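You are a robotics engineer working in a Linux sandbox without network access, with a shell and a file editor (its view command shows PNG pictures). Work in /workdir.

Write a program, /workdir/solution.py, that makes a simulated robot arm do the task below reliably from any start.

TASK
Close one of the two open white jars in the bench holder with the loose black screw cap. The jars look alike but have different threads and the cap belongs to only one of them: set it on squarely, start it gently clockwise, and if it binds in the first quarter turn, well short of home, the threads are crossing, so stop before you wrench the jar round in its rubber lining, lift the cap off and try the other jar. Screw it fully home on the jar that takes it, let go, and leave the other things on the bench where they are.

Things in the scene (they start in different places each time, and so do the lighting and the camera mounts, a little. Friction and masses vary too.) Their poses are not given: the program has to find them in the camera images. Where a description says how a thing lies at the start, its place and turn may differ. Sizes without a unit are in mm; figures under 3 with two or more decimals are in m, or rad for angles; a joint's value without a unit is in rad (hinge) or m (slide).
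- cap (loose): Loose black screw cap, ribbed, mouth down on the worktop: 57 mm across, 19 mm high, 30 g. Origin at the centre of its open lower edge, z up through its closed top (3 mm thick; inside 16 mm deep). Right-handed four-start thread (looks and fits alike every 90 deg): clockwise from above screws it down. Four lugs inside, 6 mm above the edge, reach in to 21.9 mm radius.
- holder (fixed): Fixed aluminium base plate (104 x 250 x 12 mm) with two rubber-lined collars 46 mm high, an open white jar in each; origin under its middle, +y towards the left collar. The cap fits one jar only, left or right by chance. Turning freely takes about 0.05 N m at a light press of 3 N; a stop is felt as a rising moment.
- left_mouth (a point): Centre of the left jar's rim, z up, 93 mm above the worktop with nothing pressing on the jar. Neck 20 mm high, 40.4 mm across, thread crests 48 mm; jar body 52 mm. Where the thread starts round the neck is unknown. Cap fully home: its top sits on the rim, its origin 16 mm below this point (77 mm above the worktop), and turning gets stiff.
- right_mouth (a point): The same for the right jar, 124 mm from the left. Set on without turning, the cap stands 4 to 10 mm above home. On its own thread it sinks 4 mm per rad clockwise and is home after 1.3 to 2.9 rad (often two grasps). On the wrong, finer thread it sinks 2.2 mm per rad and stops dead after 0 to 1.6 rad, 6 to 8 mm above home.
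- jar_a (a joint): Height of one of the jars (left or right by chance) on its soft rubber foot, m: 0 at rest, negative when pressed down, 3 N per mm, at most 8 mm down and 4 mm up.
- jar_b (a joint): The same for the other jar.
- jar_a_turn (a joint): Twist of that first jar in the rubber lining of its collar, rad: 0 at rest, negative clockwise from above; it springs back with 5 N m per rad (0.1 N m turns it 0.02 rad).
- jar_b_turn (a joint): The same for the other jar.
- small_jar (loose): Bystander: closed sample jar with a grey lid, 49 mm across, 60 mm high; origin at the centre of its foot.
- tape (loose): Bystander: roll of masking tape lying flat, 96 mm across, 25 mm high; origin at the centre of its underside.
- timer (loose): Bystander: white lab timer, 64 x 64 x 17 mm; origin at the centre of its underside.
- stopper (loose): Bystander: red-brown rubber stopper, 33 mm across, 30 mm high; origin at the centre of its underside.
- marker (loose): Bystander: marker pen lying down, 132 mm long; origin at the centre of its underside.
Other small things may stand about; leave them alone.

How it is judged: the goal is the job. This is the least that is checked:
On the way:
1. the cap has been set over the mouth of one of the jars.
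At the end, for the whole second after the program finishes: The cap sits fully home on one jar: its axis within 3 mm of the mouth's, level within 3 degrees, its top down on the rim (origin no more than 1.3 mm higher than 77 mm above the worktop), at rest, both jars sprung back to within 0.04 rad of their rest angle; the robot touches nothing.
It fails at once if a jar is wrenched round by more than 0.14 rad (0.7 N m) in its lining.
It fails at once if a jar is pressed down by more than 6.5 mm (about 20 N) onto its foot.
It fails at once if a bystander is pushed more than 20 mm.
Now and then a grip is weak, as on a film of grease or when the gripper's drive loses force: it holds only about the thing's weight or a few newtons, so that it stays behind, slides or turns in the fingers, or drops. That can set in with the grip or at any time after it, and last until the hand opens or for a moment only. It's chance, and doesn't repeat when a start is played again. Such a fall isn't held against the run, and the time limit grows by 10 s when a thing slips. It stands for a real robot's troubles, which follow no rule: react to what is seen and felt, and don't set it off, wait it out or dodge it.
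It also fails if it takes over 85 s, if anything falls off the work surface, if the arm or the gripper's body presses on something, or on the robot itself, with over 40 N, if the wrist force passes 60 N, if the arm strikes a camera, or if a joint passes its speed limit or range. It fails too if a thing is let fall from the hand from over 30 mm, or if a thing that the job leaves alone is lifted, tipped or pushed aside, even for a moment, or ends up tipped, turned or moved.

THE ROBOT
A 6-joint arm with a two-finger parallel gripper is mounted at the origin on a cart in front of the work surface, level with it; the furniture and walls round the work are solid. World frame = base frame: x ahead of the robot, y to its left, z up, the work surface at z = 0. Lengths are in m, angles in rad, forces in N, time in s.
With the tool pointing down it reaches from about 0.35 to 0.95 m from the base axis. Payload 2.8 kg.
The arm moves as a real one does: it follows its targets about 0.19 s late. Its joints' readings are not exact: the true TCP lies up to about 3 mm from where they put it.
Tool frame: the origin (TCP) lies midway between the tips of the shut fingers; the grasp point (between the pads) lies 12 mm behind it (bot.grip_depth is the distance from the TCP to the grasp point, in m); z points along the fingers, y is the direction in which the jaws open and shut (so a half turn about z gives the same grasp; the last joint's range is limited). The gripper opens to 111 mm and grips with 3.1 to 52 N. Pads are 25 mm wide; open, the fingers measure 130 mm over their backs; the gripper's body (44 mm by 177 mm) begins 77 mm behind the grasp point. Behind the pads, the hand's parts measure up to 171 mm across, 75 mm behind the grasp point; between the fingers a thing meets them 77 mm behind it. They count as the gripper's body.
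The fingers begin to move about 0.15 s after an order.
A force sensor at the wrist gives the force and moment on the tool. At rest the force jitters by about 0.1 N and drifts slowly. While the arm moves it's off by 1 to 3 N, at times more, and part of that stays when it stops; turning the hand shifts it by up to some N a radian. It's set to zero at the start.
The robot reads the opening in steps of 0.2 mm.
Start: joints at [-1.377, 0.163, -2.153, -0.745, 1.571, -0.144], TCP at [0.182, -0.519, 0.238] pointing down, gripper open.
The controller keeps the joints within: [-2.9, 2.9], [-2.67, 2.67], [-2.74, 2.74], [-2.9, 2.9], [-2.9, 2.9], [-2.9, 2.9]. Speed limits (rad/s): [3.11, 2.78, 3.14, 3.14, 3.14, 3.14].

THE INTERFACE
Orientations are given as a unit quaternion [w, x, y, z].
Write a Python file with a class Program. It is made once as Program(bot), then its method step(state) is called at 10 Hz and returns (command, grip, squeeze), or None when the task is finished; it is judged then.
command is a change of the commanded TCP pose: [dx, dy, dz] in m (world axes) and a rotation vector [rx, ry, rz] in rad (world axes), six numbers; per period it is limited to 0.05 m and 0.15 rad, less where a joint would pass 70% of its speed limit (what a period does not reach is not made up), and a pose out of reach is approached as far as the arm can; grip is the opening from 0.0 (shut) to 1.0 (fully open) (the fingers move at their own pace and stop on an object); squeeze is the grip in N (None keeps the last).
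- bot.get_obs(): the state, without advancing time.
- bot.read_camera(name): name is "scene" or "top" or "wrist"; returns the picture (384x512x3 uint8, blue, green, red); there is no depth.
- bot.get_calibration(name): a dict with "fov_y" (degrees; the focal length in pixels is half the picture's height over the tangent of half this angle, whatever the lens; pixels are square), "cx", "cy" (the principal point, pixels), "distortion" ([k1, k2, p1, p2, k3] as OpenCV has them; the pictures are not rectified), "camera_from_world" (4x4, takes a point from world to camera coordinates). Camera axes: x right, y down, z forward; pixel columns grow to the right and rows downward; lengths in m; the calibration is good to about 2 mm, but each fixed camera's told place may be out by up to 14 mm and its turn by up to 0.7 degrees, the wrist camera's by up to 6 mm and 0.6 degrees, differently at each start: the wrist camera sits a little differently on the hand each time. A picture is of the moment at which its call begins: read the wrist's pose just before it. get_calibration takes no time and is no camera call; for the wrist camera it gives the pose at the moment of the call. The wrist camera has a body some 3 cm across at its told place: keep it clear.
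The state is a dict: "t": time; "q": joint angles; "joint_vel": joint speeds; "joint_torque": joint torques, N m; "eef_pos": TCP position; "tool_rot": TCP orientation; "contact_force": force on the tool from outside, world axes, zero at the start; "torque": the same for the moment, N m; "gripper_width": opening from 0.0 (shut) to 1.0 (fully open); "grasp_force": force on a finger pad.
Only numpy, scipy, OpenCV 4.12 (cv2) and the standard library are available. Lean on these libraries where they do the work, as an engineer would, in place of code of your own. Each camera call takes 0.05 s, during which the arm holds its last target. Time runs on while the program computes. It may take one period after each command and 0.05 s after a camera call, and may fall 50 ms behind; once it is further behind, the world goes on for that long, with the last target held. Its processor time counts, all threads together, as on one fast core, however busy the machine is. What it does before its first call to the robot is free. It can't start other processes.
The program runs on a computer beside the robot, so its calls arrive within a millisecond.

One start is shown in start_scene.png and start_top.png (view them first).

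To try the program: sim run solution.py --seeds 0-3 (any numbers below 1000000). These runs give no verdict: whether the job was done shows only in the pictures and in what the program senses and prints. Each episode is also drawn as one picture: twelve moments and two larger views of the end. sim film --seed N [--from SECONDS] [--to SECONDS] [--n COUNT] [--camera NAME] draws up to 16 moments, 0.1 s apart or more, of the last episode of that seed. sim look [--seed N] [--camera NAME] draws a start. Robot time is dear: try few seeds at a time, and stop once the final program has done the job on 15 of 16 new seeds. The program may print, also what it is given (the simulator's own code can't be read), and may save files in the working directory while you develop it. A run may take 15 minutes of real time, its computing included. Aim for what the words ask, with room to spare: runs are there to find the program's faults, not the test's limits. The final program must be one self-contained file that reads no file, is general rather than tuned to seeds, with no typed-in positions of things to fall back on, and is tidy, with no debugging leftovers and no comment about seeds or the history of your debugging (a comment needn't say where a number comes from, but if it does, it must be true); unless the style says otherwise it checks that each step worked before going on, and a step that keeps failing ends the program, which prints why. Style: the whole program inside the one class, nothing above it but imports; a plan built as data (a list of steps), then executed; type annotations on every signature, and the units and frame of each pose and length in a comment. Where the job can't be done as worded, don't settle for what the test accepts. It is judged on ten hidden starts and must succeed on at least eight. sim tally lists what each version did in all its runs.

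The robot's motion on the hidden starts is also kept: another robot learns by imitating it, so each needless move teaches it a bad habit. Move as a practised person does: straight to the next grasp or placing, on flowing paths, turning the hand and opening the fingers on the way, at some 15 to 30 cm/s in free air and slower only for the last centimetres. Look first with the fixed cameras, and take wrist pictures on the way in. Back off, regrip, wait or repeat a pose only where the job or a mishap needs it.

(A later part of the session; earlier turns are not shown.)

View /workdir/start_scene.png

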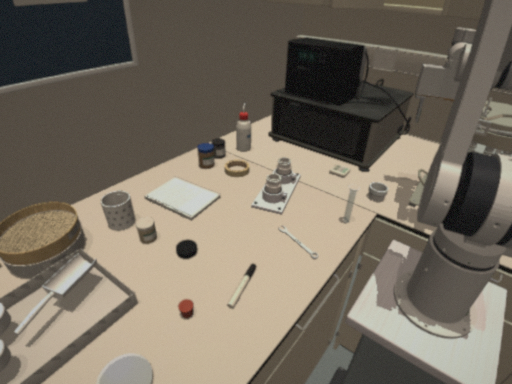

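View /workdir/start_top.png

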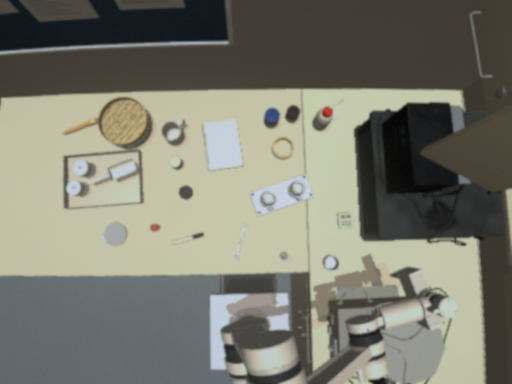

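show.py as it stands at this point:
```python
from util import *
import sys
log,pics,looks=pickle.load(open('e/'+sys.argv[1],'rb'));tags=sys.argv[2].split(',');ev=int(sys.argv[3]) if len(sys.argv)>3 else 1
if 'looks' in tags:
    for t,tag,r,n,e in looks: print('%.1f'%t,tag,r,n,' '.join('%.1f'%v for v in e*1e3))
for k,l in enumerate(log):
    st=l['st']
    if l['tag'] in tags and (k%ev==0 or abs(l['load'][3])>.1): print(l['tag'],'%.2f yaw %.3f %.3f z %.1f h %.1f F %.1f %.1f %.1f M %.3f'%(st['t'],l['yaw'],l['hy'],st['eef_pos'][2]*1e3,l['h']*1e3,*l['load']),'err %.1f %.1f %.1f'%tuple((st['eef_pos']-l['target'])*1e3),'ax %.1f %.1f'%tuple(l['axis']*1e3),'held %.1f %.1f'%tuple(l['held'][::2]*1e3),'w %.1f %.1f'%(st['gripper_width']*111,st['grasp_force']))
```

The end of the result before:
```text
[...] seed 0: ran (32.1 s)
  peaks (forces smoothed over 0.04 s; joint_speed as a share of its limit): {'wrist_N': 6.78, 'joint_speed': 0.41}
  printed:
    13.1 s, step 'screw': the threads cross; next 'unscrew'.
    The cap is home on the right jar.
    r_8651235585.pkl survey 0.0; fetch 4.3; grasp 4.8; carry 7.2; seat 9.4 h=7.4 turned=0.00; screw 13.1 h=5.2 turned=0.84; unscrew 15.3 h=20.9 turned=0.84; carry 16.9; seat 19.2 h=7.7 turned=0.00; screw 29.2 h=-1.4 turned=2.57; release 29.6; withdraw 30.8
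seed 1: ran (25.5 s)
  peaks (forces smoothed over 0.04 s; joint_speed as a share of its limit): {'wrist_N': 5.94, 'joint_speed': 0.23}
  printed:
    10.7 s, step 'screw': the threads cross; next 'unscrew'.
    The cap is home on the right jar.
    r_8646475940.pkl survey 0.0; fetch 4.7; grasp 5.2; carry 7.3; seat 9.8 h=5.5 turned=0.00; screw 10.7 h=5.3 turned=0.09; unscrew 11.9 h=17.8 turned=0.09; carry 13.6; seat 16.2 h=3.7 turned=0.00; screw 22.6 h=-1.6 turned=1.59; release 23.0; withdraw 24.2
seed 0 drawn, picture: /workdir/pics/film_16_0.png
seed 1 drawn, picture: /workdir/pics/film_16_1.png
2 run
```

```bash
cd /workdir; python3 show.py r_8651235585.pkl looks,grasp,seat,screw,unscrew,release 2; python3 show.py r_8646475940.pkl seat,screw,unscrew 2
```

View /workdir/pics/film_16_0.png

```text
1.6 fetch False 2 0.1 0.1 -1.4 0.6 0.1 0.2 474.4 -113.5 -601.6 424.0 173.0 0.0 0.0 0.0 0.0 0.0 0.0 0.0
1.9 fetch False 3 1.7 1.4 -4.6 -1.4 2.7 2.5 476.0 -114.7 -605.9 424.0 173.0 0.0 0.0 0.0 0.0 0.0 0.0 0.0
2.3 fetch False 3 0.3 3.0 -4.1 -0.1 1.5 2.1 475.4 -112.1 -602.0 424.0 173.0 0.0 0.0 0.0 0.0 0.0 0.0 0.0
2.6 fetch True 2 0.1 3.1 -3.8 0.9 1.8 2.5 475.5 -112.2 -602.2 415.2 169.1 -0.0 0.0 0.0 0.0 0.0 0.0 0.0
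3.0 fetch True 2 -0.0 3.4 -3.5 1.4 3.0 3.2 475.6 -112.4 -602.7 415.4 169.2 -0.0 0.0 0.0 0.0 0.0 0.0 0.0
3.4 fetch True 1 -1.1 2.7 -3.3 4.3 2.4 5.0 475.6 -113.0 -604.4 415.8 168.8 -0.0 0.0 0.0 0.0 0.0 0.0 0.0
3.7 fetch True 0 -1.0 2.3 -3.1 4.4 1.3 5.0 475.8 -113.0 -604.5 415.9 168.9 -0.0 0.0 0.0 0.0 0.0 0.0 0.0
4.0 fetch True 0 -0.9 2.2 -2.9 4.5 1.2 5.1 475.9 -113.1 -604.7 416.0 169.0 -0.0 0.0 0.0 0.0 0.0 0.0 0.0
4.8 grasp True 0 -0.9 2.5 -2.9 4.7 1.6 4.4 476.0 -112.9 -603.9 415.8 169.1 -0.0 -0.2 -0.0 -6.0 -0.3 -0.0 -6.8
5.0 carry True 0 -0.3 2.4 -2.6 3.7 1.4 4.4 476.2 -112.8 -603.9 415.9 169.4 -0.0 0.4 -0.0 -6.1 0.2 0.0 -6.5
5.4 carry True 0 -0.3 2.4 -2.6 3.7 1.3 4.4 476.2 -112.8 -603.9 416.0 169.4 -0.0 0.4 -0.0 -6.1 0.2 0.0 -6.4
5.8 carry True 1 -0.2 2.4 -2.6 3.6 1.4 4.2 476.2 -112.8 -603.6 416.0 169.4 -0.0 0.4 -0.0 -6.1 0.2 0.0 -6.4
6.1 carry True 2 -0.0 2.4 -2.7 2.9 1.6 5.2 476.1 -113.0 -603.8 416.1 169.4 -0.0 0.5 -0.0 -6.1 0.3 0.0 -6.4
6.5 carry True 2 0.1 2.4 -2.5 3.4 1.6 4.3 476.4 -112.9 -603.3 416.1 169.6 -0.0 0.6 -0.0 -6.1 0.5 0.0 -6.3
6.8 carry True 2 -0.0 2.6 -2.3 4.3 1.9 3.4 476.7 -112.8 -602.9 416.1 169.6 -0.0 0.5 -0.0 -6.1 0.4 0.0 -6.3
7.2 seat True 2 -0.2 2.6 -2.2 5.0 2.2 3.0 476.8 -112.8 -602.7 416.0 169.6 -0.0 0.5 0.0 -6.0 0.4 0.0 -6.2
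7.5 seat True 2 -0.2 2.7 -2.1 5.4 2.4 2.8 476.8 -112.8 -602.6 416.0 169.6 0.0 0.4 0.0 -6.0 0.4 0.0 -6.2
7.8 seat True 2 -0.3 2.7 -2.1 5.6 2.4 2.8 476.9 -112.8 -602.5 416.0 169.6 0.0 0.4 0.0 -6.0 0.4 0.0 -6.1
9.8 screw True 2 -0.3 2.7 -2.0 5.6 2.3 2.7 476.9 -112.8 -602.4 416.0 169.6 0.0 0.4 0.0 -6.0 0.4 0.0 -5.9
10.3 screw True 2 -0.1 2.6 -2.1 5.4 2.0 2.5 477.0 -112.6 -602.1 416.1 169.7 0.0 0.5 0.0 -6.0 0.5 0.0 -6.1
10.9 screw True 2 0.1 2.5 -2.1 5.2 1.6 2.2 477.1 -112.5 -601.8 416.2 169.8 0.0 0.7 -0.0 -6.0 0.7 0.0 -6.2
11.4 screw True 2 0.3 2.4 -2.1 5.2 1.4 2.0 477.2 -112.3 -601.5 416.3 170.0 0.0 0.9 -0.0 -6.0 0.9 -0.0 -6.1
12.0 screw True 2 0.4 2.4 -2.1 5.3 1.3 1.8 477.4 -112.2 -601.3 416.4 170.1 0.0 1.1 -0.0 -6.0 1.0 -0.0 -6.1
12.6 screw True 3 0.4 2.3 -2.2 5.6 0.9 1.6 477.4 -112.1 -601.8 416.5 170.1 0.0 1.1 -0.1 -6.1 0.9 -0.0 -6.5
13.1 screw True 3 0.2 2.2 -2.3 6.0 0.6 1.5 477.3 -112.1 -601.9 416.5 170.1 -0.0 1.1 -0.1 -6.1 0.9 -0.0 -6.6
15.6 carry True 2 0.3 2.2 -2.3 6.1 0.6 1.5 477.4 -112.1 -601.9 416.5 170.1 -0.0 1.1 -0.1 -6.1 1.0 -0.0 -6.4
15.9 carry True 4 -0.3 2.3 -2.2 8.3 1.5 2.2 477.4 -112.2 -602.2 416.6 170.0 -0.0 1.0 -0.1 -6.1 0.7 -0.0 -6.5
16.2 carry True 0 -0.3 2.3 -2.2 8.3 1.5 2.2 477.4 -112.2 -602.2 416.6 170.0 -0.0 1.0 -0.1 -6.1 0.7 -0.0 -6.7
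16.6 carry True 0 -0.4 2.3 -2.2 8.3 1.6 2.2 477.4 -112.2 -602.2 416.6 170.0 -0.0 1.0 -0.1 -6.1 0.7 -0.0 -6.6
17.1 seat True 0 -0.3 2.3 -2.2 8.3 1.5 2.2 477.4 -112.2 -602.2 416.6 170.0 -0.0 1.0 -0.1 -6.1 0.8 -0.0 -6.6
17.3 seat True 0 -0.4 2.3 -2.2 8.3 1.6 2.2 477.4 -112.2 -602.2 416.6 170.0 -0.0 1.0 -0.1 -6.1 0.7 -0.1 -6.7
17.6 seat True 0 -0.4 2.3 -2.2 8.3 1.6 2.2 477.4 -112.2 -602.2 416.6 170.0 -0.0 1.0 -0.1 -6.1 0.7 -0.1 -6.7
19.6 screw True 0 -0.3 2.3 -2.2 8.3 1.4 2.2 477.4 -112.2 -602.3 416.6 170.0 -0.0 1.0 -0.1 -6.1 0.7 -0.0 -6.5
20.1 screw True 0 -0.3 2.3 -2.2 8.3 1.5 2.2 477.4 -112.2 -602.2 416.6 170.0 -0.0 1.0 -0.1 -6.1 0.7 -0.0 -6.6
20.7 screw True 1 -0.3 2.3 -2.3 8.2 1.6 2.3 477.4 -112.2 -602.4 416.6 170.0 -0.0 1.0 -0.1 -6.1 0.7 -0.0 -6.6
21.2 screw True 1 -0.3 2.4 -2.4 7.9 1.7 2.3 477.3 -112.3 -602.7 416.6 170.0 -0.0 1.0 -0.1 -6.1 0.7 -0.1 -6.5
21.8 screw True 1 -0.3 2.4 -2.5 7.6 1.7 2.4 477.2 -112.3 -603.0 416.6 170.0 -0.0 1.0 -0.1 -6.1 0.6 -0.0 -6.8
22.4 screw True 1 -0.2 2.4 -2.5 7.2 1.8 2.4 477.2 -112.3 -603.2 416.5 170.0 -0.0 1.0 -0.1 -6.1 0.6 -0.0 -6.8
22.9 screw True 1 -0.2 2.5 -2.6 6.7 1.9 2.5 477.0 -112.3 -603.5 416.5 169.9 -0.0 1.0 -0.0 -6.1 0.6 -0.0 -6.8
23.4 screw True 1 -0.2 2.6 -2.7 6.3 2.1 2.5 476.9 -112.4 -603.8 416.4 169.9 -0.0 0.9 -0.0 -6.1 0.5 0.0 -6.8
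24.0 screw True 1 -0.2 2.7 -2.7 5.8 2.2 2.5 476.8 -112.4 -604.1 416.3 169.9 -0.0 0.9 -0.0 -6.1 0.4 0.0 -6.9
24.6 screw True 1 -0.2 2.7 -2.8 5.6 2.2 2.6 476.7 -112.4 -604.2 416.2 169.9 -0.0 0.9 0.0 -6.1 0.4 0.0 -6.9
25.1 screw True 1 -0.2 2.7 -2.8 5.5 2.2 2.6 476.7 -112.4 -604.4 416.2 169.9 -0.0 0.8 0.0 -6.1 0.4 0.1 -6.9
25.6 screw True 2 -0.2 2.7 -2.7 5.5 2.2 2.6 476.7 -112.4 -604.3 416.2 169.8 -0.0 0.8 0.0 -6.1 0.4 0.0 -6.9
26.2 screw True 2 -0.2 2.7 -2.7 5.6 2.2 2.6 476.7 -112.5 -604.2 416.2 169.8 -0.0 0.8 -0.0 -6.1 0.4 0.0 -6.9
26.8 screw True 2 -0.2 2.6 -2.7 5.7 2.2 2.6 476.8 -112.5 -604.0 416.3 169.8 -0.0 0.8 -0.0 -6.1 0.4 0.0 -6.9
27.3 screw True 2 -0.2 2.6 -2.7 5.8 2.2 2.5 476.8 -112.5 -603.9 416.3 169.8 -0.0 0.8 -0.0 -6.1 0.4 0.0 -6.9
27.9 screw True 2 -0.2 2.6 -2.7 5.8 2.1 2.5 476.8 -112.5 -603.7 416.3 169.8 -0.0 0.8 -0.0 -6.1 0.5 0.0 -6.9
28.4 screw True 2 -0.2 2.6 -2.7 5.9 2.2 2.5 476.9 -112.5 -603.6 416.4 169.8 -0.0 0.8 -0.0 -6.1 0.5 0.0 -6.9
29.2 screw True 2 -0.2 2.5 -2.7 5.9 2.2 2.5 476.9 -112.5 -603.4 416.4 169.8 -0.0 0.9 -0.1 -6.1 0.5 -0.0 -6.9
grasp 4.30 yaw 0.987 0.987 z 9.2 h -67.7 F -0.3 -0.8 0.1 M 0.010 err -0.9 -0.3 4.3 ax -511.1 62.1 held 0.0 0.0 w 78.9 0.0
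grasp 4.50 yaw 0.987 0.988 z 6.5 h -70.5 F -0.5 -0.6 -0.2 M 0.021 err -0.2 -0.1 1.6 ax -511.1 62.1 held 0.0 0.0 w 78.9 0.0
grasp 4.70 yaw 0.987 0.988 z 6.2 h -70.8 F -0.9 -0.6 0.0 M 0.006 err 0.1 0.1 1.2 ax -511.1 62.1 held 0.0 0.0 w 65.7 0.0
seat 7.25 yaw 0.987 0.988 z 108.5 h 25.1 F -0.1 -0.1 -0.7 M -0.001 err 1.9 -0.7 5.2 ax 0.0 0.0 held 0.4 -6.2 w 57.5 8.0
seat 7.50 yaw 0.987 0.988 z 105.7 h 22.5 F 0.1 -0.3 -0.0 M 0.002 err 1.4 -0.7 4.4 ax 0.0 0.0 held 0.4 -6.2 w 57.5 8.0
seat 7.75 yaw 0.987 0.988 z 102.8 h 19.6 F -0.1 0.3 -0.2 M 0.011 err 0.3 -0.4 3.5 ax 0.0 0.0 held 0.4 -6.1 w 57.5 8.0
seat 8.00 yaw 0.987 0.988 z 100.6 h 17.5 F -0.1 -0.1 0.1 M 0.011 err -0.3 -0.3 3.3 ax 0.0 0.0 held 0.4 -6.1 w 57.5 8.0
seat 8.20 yaw 0.987 0.988 z 98.7 h 15.6 F -0.1 -0.0 0.1 M -0.009 err -0.4 -0.3 3.4 ax 0.0 0.0 held 0.4 -6.1 w 57.5 8.0
seat 8.40 yaw 0.987 0.988 z 96.6 h 13.6 F -0.2 -0.5 0.5 M 0.008 err -0.3 -0.3 3.3 ax 0.0 0.0 held 0.4 -6.1 w 57.5 8.0
seat 8.60 yaw 0.987 0.987 z 94.6 h 11.5 F 0.1 -0.4 -0.0 M 0.003 err -0.1 -0.3 3.4 ax 0.0 0.0 held 0.4 -6.1 w 57.5 8.0
seat 8.80 yaw 0.987 0.986 z 92.6 h 9.4 F 0.3 -0.1 -0.1 M -0.004 err -0.1 -0.3 3.3 ax 0.0 0.0 held 0.4 -6.1 w 57.5 8.0
seat 9.00 yaw 0.987 0.986 z 90.6 h 7.8 F -0.2 -0.5 0.8 M 0.020 err -0.1 -0.3 3.4 ax 0.0 0.0 held 0.4 -6.1 w 57.5 8.0
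seat 9.20 yaw 0.987 0.986 z 89.0 h 7.4 F -1.0 -0.2 4.6 M 0.003 err 0.1 -0.4 -0.3 ax 0.0 0.0 held 0.4 -6.1 w 57.5 8.0
screw 9.40 yaw 0.957 0.986 z 88.8 h 7.4 F -0.7 -0.1 5.3 M -0.015 err 0.1 -0.4 -0.6 ax 0.0 0.0 held 0.4 -6.1 w 57.5 8.0
screw 9.60 yaw 0.897 0.969 z 88.8 h 7.7 F 0.2 -0.6 6.0 M 0.009 err 0.2 -0.4 -0.7 ax 0.0 0.0 held 0.4 -6.1 w 57.5 8.0
screw 9.80 yaw 0.837 0.918 z 89.2 h 7.5 F 0.2 -0.4 3.7 M 0.005 err 0.0 -0.2 -0.3 ax -0.0 -0.0 held 0.4 -5.9 w 57.5 8.0
screw 10.05 yaw 0.777 0.857 z 90.0 h 7.4 F -0.3 0.6 0.8 M -0.007 err 0.2 0.6 0.9 ax -0.0 -0.0 held 0.4 -5.9 w 57.5 8.0
screw 10.25 yaw 0.717 0.800 z 90.0 h 7.4 F -0.9 0.1 1.0 M 0.008 err 0.2 0.6 1.4 ax -0.0 -0.0 held 0.4 -5.9 w 57.5 8.0
screw 10.50 yaw 0.657 0.731 z 89.6 h 7.2 F 0.2 0.2 2.0 M 0.008 err -0.5 0.7 1.5 ax -0.1 -0.2 held 0.5 -6.1 w 57.5 8.0
screw 10.70 yaw 0.597 0.679 z 89.6 h 7.1 F 0.9 -0.3 1.9 M 0.007 err -0.5 0.6 1.8 ax -0.1 -0.2 held 0.5 -6.1 w 57.5 8.0
screw 10.90 yaw 0.537 0.620 z 89.8 h 6.8 F 0.5 -0.3 0.5 M -0.004 err 0.3 0.5 2.5 ax -0.2 -0.3 held 0.7 -6.2 w 57.5 8.0
screw 11.15 yaw 0.477 0.557 z 88.4 h 6.3 F -0.6 0.2 3.1 M 0.007 err 0.4 0.4 1.3 ax -0.2 -0.3 held 0.7 -6.2 w 57.5 8.0
screw 11.35 yaw 0.417 0.500 z 88.2 h 6.3 F -0.5 0.0 3.9 M 0.001 err 0.5 0.4 1.1 ax -0.2 -0.3 held 0.7 -6.2 w 57.5 8.0
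screw 11.60 yaw 0.357 0.431 z 87.7 h 6.2 F -0.1 0.3 4.9 M 0.007 err 0.0 0.5 0.6 ax -0.3 -0.5 held 0.9 -6.1 w 57.5 8.0
screw 11.80 yaw 0.297 0.379 z 87.7 h 6.2 F 0.1 0.2 4.8 M 0.006 err 0.1 0.5 0.5 ax -0.3 -0.5 held 0.9 -6.1 w 57.5 8.0
screw 12.00 yaw 0.237 0.320 z 87.7 h 5.8 F 0.4 -0.3 3.7 M 0.024 err 0.3 0.5 0.6 ax -0.5 -0.6 held 1.0 -6.1 w 57.5 8.0
screw 12.25 yaw 0.177 0.256 z 87.4 h 5.8 F 0.6 1.0 4.8 M -0.007 err -0.4 0.4 0.3 ax -0.5 -0.6 held 1.0 -6.1 w 57.5 8.0
screw 12.45 yaw 0.117 0.200 z 87.4 h 5.8 F 0.1 -0.2 4.6 M 0.087 err -0.4 0.4 0.3 ax -0.5 -0.6 held 1.0 -6.1 w 57.5 8.0
screw 12.55 yaw 0.087 0.170 z 87.6 h 5.6 F 1.0 0.2 4.4 M 0.141 err -0.3 0.2 0.4 ax -0.4 -0.7 held 0.9 -6.5 w 57.5 8.0
screw 12.70 yaw 0.151 0.131 z 87.6 h 5.3 F 0.9 -0.7 3.8 M 0.302 err -0.3 0.3 0.4 ax -0.4 -0.7 held 0.9 -6.5 w 57.5 8.0
screw 12.80 yaw 0.151 0.113 z 87.6 h 5.4 F 1.1 0.3 3.9 M 0.326 err -0.3 0.3 0.5 ax -0.4 -0.7 held 0.9 -6.5 w 57.5 8.0
screw 12.90 yaw 0.151 0.124 z 87.6 h 5.3 F 1.0 0.0 3.6 M 0.269 err -0.3 0.3 0.5 ax -0.4 -0.7 held 0.9 -6.5 w 57.5 8.0
screw 13.00 yaw 0.151 0.139 z 87.5 h 5.3 F 1.2 -0.7 3.8 M 0.223 err -0.3 0.3 0.4 ax -0.4 -0.7 held 0.9 -6.5 w 57.5 8.0
unscrew 13.10 yaw 0.231 0.146 z 87.6 h 5.2 F 1.2 -0.1 3.6 M 0.207 err -0.3 0.4 0.1 ax -0.4 -0.7 held 0.9 -6.6 w 57.5 8.0
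unscrew 13.25 yaw 0.311 0.155 z 87.6 h 5.3 F 1.0 -0.3 3.9 M 0.158 err -0.4 0.4 -0.4 ax -0.4 -0.7 held 0.9 -6.6 w 57.5 8.0
unscrew 13.35 yaw 0.391 0.194 z 87.5 h 5.4 F 1.4 -0.7 4.3 M 0.034 err -0.4 0.5 -0.8 ax -0.4 -0.7 held 0.9 -6.6 w 57.5 8.0
unscrew 13.55 yaw 0.551 0.331 z 87.6 h 5.5 F -0.4 0.8 4.6 M -0.050 err -0.4 0.6 -1.8 ax -0.4 -0.7 held 0.9 -6.6 w 57.5 8.0
unscrew 13.75 yaw 0.711 0.489 z 87.5 h 5.9 F -0.4 0.3 5.7 M -0.031 err -0.5 0.8 -2.8 ax -0.4 -0.7 held 0.9 -6.6 w 57.5 8.0
unscrew 13.95 yaw 0.871 0.649 z 87.8 h 6.3 F -1.8 -0.7 6.3 M -0.052 err -1.0 1.0 -3.8 ax -0.4 -0.7 held 0.9 -6.6 w 57.5 8.0
unscrew 14.15 yaw 1.031 0.809 z 88.8 h 6.5 F 0.2 -0.5 4.0 M -0.070 err -1.4 1.1 -3.7 ax -0.4 -0.7 held 0.9 -6.6 w 57.5 8.0
unscrew 14.35 yaw 1.037 0.964 z 89.5 h 6.9 F 2.0 -2.8 2.9 M -0.059 err -1.7 1.2 -4.6 ax -0.4 -0.7 held 0.9 -6.6 w 57.5 8.0
unscrew 14.55 yaw 1.037 1.027 z 90.4 h 7.2 F 4.6 -4.0 1.2 M -0.086 err -2.3 1.4 -6.8 ax -0.4 -0.7 held 0.9 -6.6 w 57.5 8.0
unscrew 14.75 yaw 1.037 1.037 z 93.6 h 9.4 F 4.9 -3.4 -1.6 M -0.002 err -2.6 1.5 -6.6 ax -0.4 -0.7 held 0.9 -6.6 w 57.5 8.0
unscrew 14.95 yaw 1.037 1.038 z 96.2 h 11.8 F 4.9 -4.5 -2.2 M -0.011 err -3.1 1.6 -7.0 ax -0.4 -0.7 held 0.9 -6.6 w 57.5 8.0
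unscrew 15.15 yaw 1.037 1.038 z 99.0 h 15.2 F -1.1 0.4 -0.4 M -0.005 err -3.5 1.8 -7.2 ax -0.4 -0.7 held 0.9 -6.6 w 57.5 8.0
seat 16.95 yaw 1.037 1.038 z 109.0 h 25.3 F 0.0 0.0 0.0 M 0.000 err 0.5 0.3 4.3 ax 0.0 0.0 held 0.7 -6.6 w 57.0 15.0
seat 17.20 yaw 1.037 1.038 z 106.2 h 22.6 F -0.0 0.1 0.1 M 0.002 err 0.2 0.3 3.6 ax 0.0 0.0 held 0.8 -6.6 w 57.5 8.0
seat 17.45 yaw 1.037 1.037 z 103.8 h 20.0 F -0.2 -0.1 -0.3 M 0.002 err 0.0 0.4 3.2 ax 0.0 0.0 held 0.7 -6.7 w 57.5 8.0
seat 17.70 yaw 1.037 1.037 z 101.6 h 17.9 F -0.5 0.0 -0.1 M -0.001 err -0.1 0.3 3.0 ax 0.0 0.0 held 0.7 -6.7 w 57.5 8.0
seat 17.90 yaw 1.037 1.037 z 100.0 h 16.3 F 0.1 0.7 -0.0 M 0.006 err -0.0 0.1 3.4 ax 0.0 0.0 held 0.7 -6.7 w 57.5 8.0
seat 18.10 yaw 1.037 1.037 z 97.9 h 14.3 F 0.0 0.0 0.3 M -0.017 err -0.1 0.0 3.3 ax 0.0 0.0 held 0.7 -6.7 w 57.5 8.0
seat 18.30 yaw 1.037 1.037 z 96.0 h 12.4 F 0.7 -0.1 0.3 M -0.008 err -0.0 -0.0 3.3 ax 0.0 0.0 held 0.7 -6.7 w 57.5 8.0
seat 18.50 yaw 1.037 1.037 z 94.0 h 10.4 F 0.0 -0.3 0.3 M -0.013 err 0.0 -0.0 3.4 ax 0.0 0.0 held 0.7 -6.7 w 57.5 8.0
seat 18.70 yaw 1.037 1.037 z 92.0 h 8.3 F 0.4 0.0 0.1 M -0.002 err 0.0 -0.0 3.4 ax 0.0 0.0 held 0.7 -6.7 w 57.5 8.0
seat 18.90 yaw 1.037 1.037 z 90.2 h 7.7 F -0.4 0.5 3.6 M -0.009 err 0.2 -0.2 0.5 ax 0.0 0.0 held 0.7 -6.7 w 57.5 8.0
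seat 19.10 yaw 1.037 1.037 z 89.2 h 7.7 F -0.1 0.3 6.6 M -0.015 err 0.2 -0.1 -0.6 ax 0.0 0.0 held 0.7 -6.7 w 57.5 8.0
screw 19.30 yaw 0.977 1.037 z 89.2 h 7.7 F -0.4 0.4 6.6 M -0.001 err 0.3 -0.2 -0.8 ax 0.0 0.0 held 0.7 -6.7 w 57.5 8.0
screw 19.50 yaw 0.917 1.001 z 89.2 h 7.6 F 0.3 0.4 6.3 M 0.010 err 0.3 -0.2 -1.1 ax 0.0 0.0 held 0.7 -6.7 w 57.5 8.0
screw 19.75 yaw 0.857 0.935 z 89.2 h 7.6 F -0.3 0.2 5.7 M 0.019 err 0.3 -0.2 -1.3 ax -0.0 0.0 held 0.7 -6.5 w 57.5 8.0
screw 19.95 yaw 0.797 0.881 z 89.5 h 7.3 F 0.1 -0.5 4.0 M 0.007 err 0.3 -0.1 -0.9 ax -0.0 0.0 held 0.7 -6.5 w 57.5 8.0
screw 20.15 yaw 0.737 0.821 z 90.7 h 7.3 F 0.4 -0.4 0.6 M -0.010 err 0.2 -0.1 0.7 ax -0.0 0.0 held 0.7 -6.6 w 57.5 8.0
screw 20.40 yaw 0.677 0.757 z 90.7 h 7.2 F -0.0 0.2 0.3 M 0.017 err 0.0 -0.0 1.3 ax -0.0 0.0 held 0.7 -6.6 w 57.5 8.0
screw 20.60 yaw 0.617 0.700 z 90.5 h 6.9 F 0.9 0.2 0.0 M -0.002 err -0.5 -0.0 1.7 ax -0.0 0.0 held 0.7 -6.6 w 57.5 8.0
screw 20.85 yaw 0.557 0.631 z 90.5 h 7.0 F -0.0 0.0 0.3 M -0.009 err -0.5 -0.1 2.3 ax 0.0 0.0 held 0.7 -6.6 w 57.5 8.0
screw 21.05 yaw 0.497 0.578 z 89.6 h 6.2 F -0.4 0.3 0.5 M -0.010 err -0.1 -0.3 2.0 ax 0.0 0.0 held 0.7 -6.6 w 57.5 8.0
screw 21.25 yaw 0.437 0.520 z 88.7 h 6.1 F 0.9 0.5 2.7 M 0.003 err 0.1 -0.4 1.3 ax 0.1 0.0 held 0.7 -6.5 w 57.5 8.0
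screw 21.50 yaw 0.377 0.456 z 88.3 h 5.5 F 0.1 0.8 2.1 M -0.009 err 0.3 -0.6 1.2 ax 0.1 0.0 held 0.7 -6.5 w 57.5 8.0
screw 21.70 yaw 0.317 0.399 z 87.8 h 5.4 F -0.2 0.3 3.2 M 0.006 err -0.2 -0.3 0.9 ax 0.1 0.0 held 0.7 -6.5 w 57.5 8.0
screw 21.95 yaw 0.257 0.330 z 87.5 h 4.9 F 0.2 0.9 3.6 M -0.001 err -0.3 -0.3 0.7 ax 0.2 0.0 held 0.6 -6.8 w 57.5 8.0
screw 22.15 yaw 0.197 0.278 z 87.4 h 4.5 F 0.1 0.7 2.6 M 0.008 err -0.3 -0.3 0.7 ax 0.2 0.0 held 0.6 -6.8 w 57.5 8.0
screw 22.35 yaw 0.137 0.219 z 87.3 h 4.4 F -0.0 1.4 2.6 M 0.007 err -0.4 -0.5 0.8 ax 0.3 0.0 held 0.6 -6.8 w 57.5 8.0
screw 22.60 yaw 0.077 0.155 z 87.1 h 4.3 F -0.6 0.8 3.1 M 0.004 err -0.4 -0.6 0.7 ax 0.3 0.0 held 0.6 -6.8 w 57.5 8.0
screw 22.80 yaw 0.017 0.099 z 86.9 h 3.8 F 0.2 1.0 2.2 M -0.001 err -0.3 -0.6 0.9 ax 0.3 0.0 held 0.6 -6.8 w 57.5 8.0
screw 23.05 yaw -0.043 0.030 z 86.7 h 4.0 F -0.5 0.2 3.3 M -0.013 err -0.3 -0.7 0.8 ax 0.4 0.1 held 0.6 -6.8 w 57.5 8.0
screw 23.25 yaw -0.103 -0.023 z 86.5 h 3.6 F 0.1 0.7 2.6 M 0.005 err -0.3 -0.7 0.9 ax 0.4 0.1 held 0.6 -6.8 w 57.5 8.0
screw 23.45 yaw -0.163 -0.082 z 86.3 h 3.4 F -0.2 0.7 2.5 M -0.001 err -0.3 -0.8 1.0 ax 0.5 0.1 held 0.5 -6.8 w 57.5 8.0
screw 23.70 yaw -0.223 -0.145 z 86.1 h 3.2 F -0.8 0.3 2.7 M 0.011 err -0.2 -0.8 1.0 ax 0.5 0.1 held 0.5 -6.8 w 57.5 8.0
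screw 23.90 yaw -0.283 -0.200 z 85.8 h 2.8 F 0.6 0.8 2.2 M 0.001 err 0.0 -0.1 1.0 ax 0.5 0.1 held 0.5 -6.8 w 57.5 8.0
screw 24.15 yaw -0.343 -0.269 z 85.5 h 2.5 F 0.3 1.1 2.9 M -0.004 err -0.1 -0.1 0.9 ax 0.7 0.1 held 0.4 -6.9 w 57.5 8.0
screw 24.35 yaw -0.403 -0.321 z 85.3 h 2.4 F 0.4 0.5 3.3 M -0.007 err -0.1 -0.2 0.9 ax 0.7 0.1 held 0.4 -6.9 w 57.5 8.0
screw 24.55 yaw -0.463 -0.380 z 85.1 h 2.1 F 0.5 0.8 2.7 M 0.003 err -0.1 -0.2 0.9 ax 0.8 0.1 held 0.4 -6.9 w 57.5 8.0
screw 24.80 yaw -0.523 -0.444 z 84.9 h 1.8 F -0.3 1.1 2.6 M 0.000 err -0.1 -0.2 0.9 ax 0.8 0.1 held 0.4 -6.9 w 57.5 8.0
screw 25.00 yaw -0.583 -0.501 z 84.6 h 1.5 F -0.1 0.3 2.2 M -0.004 err -0.1 -0.2 1.0 ax 0.8 0.1 held 0.4 -6.9 w 57.5 8.0
screw 25.25 yaw -0.643 -0.569 z 84.3 h 1.3 F 1.0 -0.3 2.7 M 0.006 err -0.1 -0.3 0.9 ax 0.8 0.1 held 0.4 -6.9 w 57.5 8.0
screw 25.45 yaw -0.703 -0.622 z 84.1 h 1.1 F 0.4 0.8 2.5 M -0.004 err -0.0 -0.3 1.0 ax 0.8 0.1 held 0.4 -6.9 w 57.5 8.0
screw 25.65 yaw -0.763 -0.679 z 83.9 h 0.7 F 0.4 0.7 2.5 M -0.002 err 0.0 0.1 1.0 ax 0.8 0.1 held 0.4 -6.9 w 57.5 8.0
screw 25.90 yaw -0.823 -0.743 z 83.6 h 0.5 F 0.4 1.0 2.5 M -0.012 err 0.0 0.1 1.0 ax 0.8 0.1 held 0.4 -6.9 w 57.5 8.0
screw 26.10 yaw -0.883 -0.800 z 83.3 h 0.6 F 0.7 0.4 3.7 M -0.003 err 0.0 0.1 0.8 ax 0.8 0.1 held 0.4 -6.9 w 57.5 8.0
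screw 26.35 yaw -0.943 -0.869 z 83.1 h -0.0 F 0.7 0.2 2.5 M -0.008 err -0.0 0.1 0.9 ax 0.8 0.2 held 0.4 -6.9 w 57.5 8.0
screw 26.55 yaw -1.003 -0.921 z 82.9 h -0.3 F 0.7 0.8 2.2 M 0.010 err -0.1 0.0 0.9 ax 0.8 0.2 held 0.4 -6.9 w 57.5 8.0
screw 26.75 yaw -1.063 -0.980 z 82.7 h -0.5 F 0.5 0.0 2.4 M -0.001 err -0.1 0.0 1.0 ax 0.7 0.2 held 0.4 -6.9 w 57.5 8.0
screw 27.00 yaw -1.123 -1.044 z 82.4 h -0.5 F -0.1 0.6 3.1 M 0.012 err -0.1 0.0 0.9 ax 0.7 0.2 held 0.4 -6.9 w 57.5 8.0
screw 27.20 yaw -1.183 -1.100 z 82.1 h -0.8 F -0.0 0.5 3.0 M 0.003 err -0.1 -0.0 0.8 ax 0.7 0.2 held 0.4 -6.9 w 57.5 8.0
screw 27.45 yaw -1.243 -1.169 z 81.8 h -1.0 F 0.8 0.7 3.2 M 0.017 err -0.2 -0.0 0.8 ax 0.7 0.2 held 0.4 -6.9 w 57.5 8.0
screw 27.65 yaw -1.303 -1.221 z 81.6 h -1.2 F 0.4 0.8 3.1 M 0.001 err -0.2 -0.0 0.8 ax 0.7 0.2 held 0.4 -6.9 w 57.5 8.0
screw 27.85 yaw -1.363 -1.280 z 81.4 h -1.2 F -0.0 1.0 3.6 M 0.004 err -0.2 -0.2 0.7 ax 0.6 0.2 held 0.5 -6.9 w 57.5 8.0
screw 28.10 yaw -1.423 -1.344 z 81.3 h -1.2 F 1.2 0.8 4.1 M -0.008 err -0.3 -0.2 0.7 ax 0.6 0.2 held 0.5 -6.9 w 57.5 8.0
screw 28.30 yaw -1.483 -1.401 z 81.2 h -1.2 F 0.4 1.4 4.3 M 0.002 err -0.3 -0.2 0.6 ax 0.6 0.2 held 0.5 -6.9 w 57.5 8.0
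screw 28.55 yaw -1.543 -1.469 z 81.1 h -1.4 F 1.6 1.9 3.9 M 0.087 err -0.4 -0.2 0.5 ax 0.6 0.3 held 0.5 -6.9 w 57.5 8.0
screw 28.65 yaw -1.573 -1.494 z 81.1 h -1.3 F 2.5 2.5 4.5 M 0.123 err -0.4 -0.2 0.5 ax 0.6 0.3 held 0.5 -6.9 w 57.5 8.0
screw 28.75 yaw -1.603 -1.522 z 81.2 h -1.2 F 1.2 2.7 4.6 M 0.190 err -0.4 -0.3 0.5 ax 0.6 0.4 held 0.5 -6.9 w 57.5 8.0
screw 28.85 yaw -1.531 -1.551 z 81.2 h -1.4 F 1.9 2.6 4.0 M 0.284 err -0.4 -0.2 0.5 ax 0.6 0.4 held 0.5 -6.9 w 57.5 8.0
screw 28.95 yaw -1.531 -1.574 z 81.1 h -1.3 F 2.2 3.1 4.4 M 0.321 err -0.5 -0.2 0.5 ax 0.6 0.4 held 0.5 -6.9 w 57.5 8.0
screw 29.05 yaw -1.531 -1.561 z 81.1 h -1.2 F 2.0 3.2 4.6 M 0.256 err -0.5 -0.2 0.5 ax 0.6 0.4 held 0.5 -6.9 w 57.5 8.0
screw 29.15 yaw -1.531 -1.544 z 81.1 h -1.3 F 1.1 1.0 4.4 M 0.188 err -0.3 0.1 0.5 ax 0.6 0.4 held 0.5 -6.9 w 57.5 8.0
release 29.25 yaw -1.531 -1.536 z 81.1 h -1.4 F -0.0 1.1 4.2 M 0.159 err -0.3 0.2 0.5 ax 0.6 0.4 held 0.5 -6.9 w 57.5 8.0
release 29.40 yaw -1.531 -1.532 z 81.1 h -1.4 F 0.3 0.9 4.3 M 0.132 err -0.3 0.2 0.4 ax 0.6 0.4 held 0.5 -6.9 w 57.5 8.0
seat 7.40 yaw 0.955 0.956 z 107.7 h 23.7 F 0.1 0.2 0.5 M 0.002 err 0.5 0.0 3.7 ax 0.0 0.0 held 0.4 -7.1 w 57.3 8.0
seat 7.65 yaw 0.955 0.955 z 105.9 h 21.8 F 0.1 0.1 0.3 M -0.008 err 0.5 -0.3 3.9 ax 0.0 0.0 held 0.5 -7.2 w 57.3 8.0
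seat 7.90 yaw 0.955 0.955 z 103.5 h 19.2 F 0.2 0.1 -0.1 M -0.004 err 0.2 -0.4 3.4 ax 0.0 0.0 held 0.6 -7.2 w 57.3 8.0
seat 8.15 yaw 0.955 0.955 z 101.4 h 17.2 F 0.5 0.0 0.1 M 0.007 err -0.0 -0.4 3.3 ax 0.0 0.0 held 0.6 -7.2 w 57.3 8.0
seat 8.35 yaw 0.955 0.955 z 99.5 h 15.2 F -0.0 0.1 -0.2 M -0.017 err -0.0 -0.4 3.4 ax 0.0 0.0 held 0.6 -7.2 w 57.3 8.0
seat 8.55 yaw 0.955 0.955 z 97.4 h 13.1 F 0.0 0.5 -0.1 M -0.005 err -0.1 -0.4 3.3 ax 0.0 0.0 held 0.6 -7.2 w 57.3 8.0
seat 8.75 yaw 0.955 0.954 z 95.4 h 11.2 F 0.4 0.2 -0.2 M 0.012 err -0.0 -0.4 3.4 ax 0.0 0.0 held 0.6 -7.2 w 57.3 8.0
seat 8.95 yaw 0.955 0.954 z 93.4 h 9.1 F -0.0 0.3 -0.4 M 0.018 err 0.0 -0.4 3.4 ax 0.0 0.0 held 0.6 -7.2 w 57.3 8.0
seat 9.15 yaw 0.955 0.954 z 91.5 h 7.5 F 0.8 -0.1 0.3 M 0.015 err 0.1 -0.4 3.5 ax 0.0 0.0 held 0.6 -7.2 w 57.5 8.0
seat 9.35 yaw 0.955 0.954 z 89.6 h 5.7 F 0.6 -0.5 0.9 M 0.035 err 0.2 -0.4 3.5 ax 0.0 0.0 held 0.6 -7.2 w 57.5 8.0
seat 9.55 yaw 0.955 0.954 z 87.9 h 5.4 F 0.2 0.2 5.2 M 0.010 err 0.4 -0.4 -0.4 ax 0.0 0.0 held 0.6 -7.2 w 57.5 8.0
screw 9.75 yaw 0.925 0.954 z 87.7 h 5.5 F 0.2 -0.2 5.8 M 0.039 err 0.4 -0.4 -0.6 ax 0.0 0.0 held 0.6 -7.2 w 57.5 8.0
screw 9.95 yaw 0.865 0.937 z 87.8 h 5.3 F 0.6 -0.3 5.1 M 0.054 err 0.4 -0.4 -0.7 ax 0.0 0.0 held 0.6 -7.2 w 57.5 8.0
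screw 10.15 yaw 0.805 0.886 z 87.7 h 5.5 F 3.0 -0.5 6.1 M 0.139 err 0.2 -0.6 -1.0 ax 0.1 -0.0 held 0.4 -7.3 w 57.5 8.0
screw 10.30 yaw 0.869 0.849 z 87.8 h 5.3 F 4.1 -1.0 5.2 M 0.250 err 0.3 -0.6 -0.9 ax 0.1 -0.0 held 0.4 -7.3 w 57.5 8.0
screw 10.40 yaw 0.869 0.830 z 87.8 h 5.2 F 3.5 -0.3 5.1 M 0.300 err 0.3 -0.6 -1.0 ax 0.1 -0.0 held 0.4 -7.3 w 57.5 8.0
screw 10.50 yaw 0.869 0.840 z 87.7 h 5.2 F 3.7 -0.4 5.1 M 0.275 err 0.2 -0.6 -1.0 ax 0.1 -0.0 held 0.4 -7.3 w 57.5 8.0
screw 10.60 yaw 0.869 0.854 z 87.7 h 5.1 F 3.8 -0.4 5.0 M 0.209 err 0.2 -0.6 -1.0 ax 0.1 -0.0 held 0.4 -7.3 w 57.5 8.0
unscrew 10.70 yaw 0.949 0.860 z 87.7 h 5.3 F 3.2 -0.5 5.3 M 0.185 err 0.2 -0.6 -1.5 ax 0.1 -0.0 held 0.4 -7.2 w 57.5 8.0
unscrew 10.85 yaw 1.005 0.868 z 87.7 h 5.3 F 2.8 0.2 5.5 M 0.147 err 0.1 -0.6 -2.0 ax 0.1 -0.0 held 0.4 -7.2 w 57.5 8.0
unscrew 11.05 yaw 1.005 0.954 z 87.8 h 5.5 F 0.5 -0.2 6.0 M -0.028 err 0.1 -0.6 -5.0 ax 0.1 -0.0 held 0.4 -7.2 w 57.5 8.0
unscrew 11.25 yaw 1.005 0.994 z 89.0 h 5.4 F 2.6 -0.4 2.1 M -0.018 err -0.9 -0.6 -6.8 ax 0.1 -0.0 held 0.4 -7.2 w 57.5 8.0
unscrew 11.45 yaw 1.005 1.003 z 93.8 h 9.1 F 3.1 -0.6 -1.5 M 0.001 err -1.3 0.2 -4.9 ax 0.1 -0.0 held 0.4 -7.2 w 57.5 8.0
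unscrew 11.65 yaw 1.005 1.005 z 97.1 h 12.3 F 3.3 -1.3 -1.6 M -0.006 err -1.8 0.4 -4.6 ax 0.1 -0.0 held 0.4 -7.2 w 57.5 8.0
unscrew 11.85 yaw 1.005 1.005 z 99.8 h 15.6 F -0.4 -0.1 -0.0 M 0.006 err -2.1 0.4 -4.9 ax 0.1 -0.0 held 0.4 -7.2 w 57.3 8.0
seat 13.65 yaw 1.005 1.006 z 109.2 h 24.8 F 0.2 -0.1 -0.3 M -0.009 err 2.0 -0.1 5.0 ax 0.0 0.0 held 0.4 -7.3 w 57.3 8.0
seat 13.90 yaw 1.005 1.005 z 106.5 h 22.3 F -0.1 0.2 -0.0 M -0.005 err 0.9 0.1 4.3 ax 0.0 0.0 held 0.5 -7.2 w 57.3 8.0
seat 14.15 yaw 1.005 1.005 z 103.7 h 19.5 F 0.2 0.1 0.2 M -0.001 err -0.0 0.3 3.5 ax 0.0 0.0 held 0.6 -7.3 w 57.3 8.0
seat 14.40 yaw 1.005 1.005 z 101.6 h 17.4 F -0.4 0.2 0.3 M 0.012 err -0.3 0.1 3.3 ax 0.0 0.0 held 0.6 -7.3 w 57.3 8.0
seat 14.60 yaw 1.005 1.005 z 99.7 h 15.3 F -0.1 0.5 -0.3 M 0.028 err -0.3 0.0 3.4 ax 0.0 0.0 held 0.6 -7.3 w 57.3 8.0
seat 14.80 yaw 1.005 1.005 z 97.6 h 13.3 F -0.2 0.1 -0.1 M 0.004 err -0.1 0.0 3.4 ax 0.0 0.0 held 0.6 -7.3 w 57.3 8.0
seat 15.00 yaw 1.005 1.005 z 95.6 h 11.4 F -0.1 -0.2 0.4 M -0.006 err -0.0 0.2 3.4 ax 0.0 0.0 held 0.6 -7.3 w 57.3 8.0
seat 15.20 yaw 1.005 1.005 z 93.6 h 9.2 F -0.4 -0.4 -0.4 M -0.003 err -0.0 0.1 3.4 ax 0.0 0.0 held 0.6 -7.3 w 57.3 8.0
seat 15.40 yaw 1.005 1.005 z 91.6 h 7.4 F 0.1 0.0 0.1 M 0.012 err -0.0 0.1 3.4 ax 0.0 0.0 held 0.6 -7.3 w 57.3 8.0
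seat 15.60 yaw 1.005 1.005 z 89.6 h 5.3 F -0.6 -0.2 -0.2 M 0.004 err -0.0 0.1 3.4 ax 0.0 0.0 held 0.6 -7.3 w 57.3 8.0
seat 15.80 yaw 1.005 1.005 z 87.7 h 3.7 F -0.6 0.2 0.8 M 0.020 err 0.1 0.1 3.5 ax 0.0 0.0 held 0.6 -7.3 w 57.3 8.0
seat 16.00 yaw 1.005 1.005 z 86.1 h 3.7 F -1.6 0.2 5.5 M 0.001 err 0.3 0.1 -0.3 ax 0.0 0.0 held 0.6 -7.3 w 57.5 8.0
screw 16.20 yaw 0.975 1.005 z 86.0 h 3.7 F -1.9 0.5 5.9 M -0.005 err 0.3 0.1 -0.6 ax 0.0 0.0 held 0.6 -7.3 w 57.5 8.0
screw 16.40 yaw 0.915 0.992 z 86.0 h 3.6 F -1.0 0.1 5.8 M 0.018 err 0.4 0.0 -0.8 ax 0.0 0.0 held 0.6 -7.3 w 57.5 8.0
screw 16.60 yaw 0.855 0.940 z 86.0 h 3.2 F -0.6 -0.1 4.9 M 0.040 err 0.3 -0.1 -0.9 ax -0.1 0.1 held 0.4 -7.5 w 57.5 8.0
screw 16.85 yaw 0.795 0.875 z 86.0 h 2.9 F -0.2 -0.1 4.1 M 0.023 err 0.3 -0.1 -1.0 ax -0.1 0.1 held 0.4 -7.5 w 57.5 8.0
screw 17.05 yaw 0.735 0.818 z 86.8 h 2.9 F -0.2 -0.0 1.5 M 0.003 err 0.0 -0.1 0.1 ax -0.1 0.1 held 0.4 -7.5 w 57.5 8.0
screw 17.30 yaw 0.675 0.749 z 87.3 h 2.6 F -0.2 -0.1 -0.2 M 0.013 err -0.1 -0.2 1.1 ax -0.0 0.4 held 0.2 -7.6 w 57.3 8.0
screw 17.50 yaw 0.615 0.696 z 87.3 h 2.5 F 0.1 0.2 -0.4 M 0.018 err -0.2 -0.2 1.8 ax -0.0 0.4 held 0.2 -7.6 w 57.3 8.0
screw 17.70 yaw 0.555 0.637 z 87.3 h 2.4 F 0.2 0.9 -0.6 M 0.017 err -0.6 -0.5 2.4 ax 0.2 0.8 held -0.3 -7.7 w 57.3 8.0
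screw 17.95 yaw 0.495 0.573 z 87.3 h 2.5 F -0.2 0.2 -0.4 M 0.008 err -0.6 -0.5 3.0 ax 0.2 0.8 held -0.3 -7.7 w 57.3 8.0
screw 18.15 yaw 0.435 0.516 z 85.7 h 1.5 F 0.0 0.2 1.4 M 0.009 err -0.6 -0.7 2.0 ax 0.2 0.8 held -0.3 -7.7 w 57.5 8.0
screw 18.40 yaw 0.375 0.447 z 84.5 h 1.1 F 0.2 -0.4 4.0 M 0.012 err -1.3 -1.0 0.7 ax 0.4 1.6 held -1.2 -7.8 w 57.5 8.0
screw 18.60 yaw 0.315 0.394 z 83.8 h 0.8 F -0.7 -0.0 5.2 M 0.041 err -1.6 -0.9 -0.1 ax 0.4 1.6 held -1.2 -7.8 w 57.5 8.0
screw 18.80 yaw 0.255 0.336 z 83.7 h 0.6 F -0.2 -0.6 5.1 M 0.026 err -1.9 -0.8 -0.4 ax 0.4 1.8 held -1.5 -7.8 w 57.5 8.0
screw 19.05 yaw 0.195 0.274 z 84.3 h 0.2 F -0.8 -0.1 2.1 M 0.006 err -0.8 0.1 0.4 ax 0.4 1.8 held -1.5 -7.8 w 57.5 8.0
screw 19.25 yaw 0.135 0.218 z 84.7 h 0.4 F 0.6 -0.4 1.4 M 0.012 err -0.1 0.2 1.4 ax 0.4 1.8 held -1.5 -7.8 w 57.3 8.0
screw 19.50 yaw 0.075 0.149 z 84.0 h 0.0 F 0.0 -0.0 2.5 M 0.007 err 0.0 0.2 1.0 ax 0.3 1.8 held -1.4 -7.8 w 57.5 8.0
screw 19.70 yaw 0.015 0.097 z 83.6 h -0.2 F -0.6 -0.9 3.0 M -0.004 err -0.1 0.3 0.9 ax 0.3 1.8 held -1.4 -7.8 w 57.5 8.0
screw 19.90 yaw -0.045 0.038 z 83.3 h -0.9 F 0.0 -0.1 2.5 M 0.002 err -0.2 0.5 0.8 ax 0.2 1.8 held -1.4 -8.0 w 57.5 8.0
screw 20.15 yaw -0.105 -0.025 z 82.9 h -1.0 F -0.3 0.0 3.2 M 0.011 err -0.3 0.6 0.5 ax 0.2 1.8 held -1.4 -8.0 w 57.5 8.0
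screw 20.35 yaw -0.165 -0.082 z 82.7 h -1.5 F 0.2 -0.2 2.5 M 0.014 err -0.4 0.7 0.5 ax 0.2 1.8 held -1.4 -8.0 w 57.5 8.0
screw 20.60 yaw -0.225 -0.150 z 82.8 h -1.5 F -0.4 -0.6 1.9 M 0.010 err 0.2 0.6 1.0 ax 0.1 1.7 held -1.3 -7.9 w 57.5 8.0
screw 20.80 yaw -0.285 -0.203 z 82.7 h -1.7 F -0.1 -0.9 1.7 M 0.000 err 0.3 0.7 1.2 ax 0.1 1.7 held -1.3 -7.9 w 57.5 8.0
screw 21.00 yaw -0.345 -0.261 z 82.5 h -1.7 F 0.0 0.1 2.0 M 0.005 err 0.5 0.7 1.4 ax -0.0 1.7 held -1.2 -7.8 w 57.5 8.0
screw 21.25 yaw -0.405 -0.325 z 82.2 h -2.0 F 0.0 -0.8 1.8 M 0.017 err 0.6 0.7 1.5 ax -0.0 1.7 held -1.2 -7.8 w 57.5 8.0
screw 21.45 yaw -0.465 -0.381 z 82.0 h -1.7 F 0.1 -1.0 3.4 M -0.004 err 0.8 0.8 1.4 ax -0.0 1.7 held -1.2 -7.8 w 57.5 8.0
screw 21.70 yaw -0.525 -0.450 z 81.7 h -1.5 F -0.0 -0.6 4.3 M 0.014 err 0.9 0.7 1.2 ax -0.1 1.7 held -1.1 -7.7 w 57.5 8.0
screw 21.90 yaw -0.585 -0.502 z 81.7 h -1.6 F -1.0 -1.4 4.1 M 0.073 err 0.9 0.6 1.2 ax -0.1 1.7 held -1.1 -7.7 w 57.5 8.0
screw 22.00 yaw -0.615 -0.531 z 81.7 h -1.9 F -0.8 -1.8 3.4 M 0.114 err 0.9 0.5 1.3 ax -0.1 1.7 held -1.1 -7.7 w 57.5 8.0
screw 22.10 yaw -0.645 -0.561 z 81.6 h -1.8 F -0.7 -1.9 4.1 M 0.156 err 0.8 0.4 1.2 ax -0.2 1.7 held -1.1 -7.8 w 57.5 8.0
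screw 22.25 yaw -0.580 -0.600 z 81.6 h -1.8 F 0.1 -0.6 4.2 M 0.241 err 0.8 0.0 1.2 ax -0.2 1.7 held -1.1 -7.8 w 57.5 8.0
screw 22.35 yaw -0.580 -0.619 z 81.5 h -1.8 F -0.5 -0.1 4.5 M 0.286 err 0.7 -0.2 1.1 ax -0.2 1.7 held -1.1 -7.8 w 57.5 8.0
screw 22.45 yaw -0.580 -0.607 z 81.6 h -1.9 F -0.2 0.1 4.1 M 0.213 err 0.8 -0.2 1.2 ax -0.2 1.7 held -1.1 -7.8 w 57.5 8.0
screw 22.55 yaw -0.580 -0.593 z 81.4 h -1.9 F 1.2 0.7 4.6 M 0.180 err 0.5 -0.1 1.0 ax -0.2 1.7 held -1.1 -7.8 w 57.5 8.0
```

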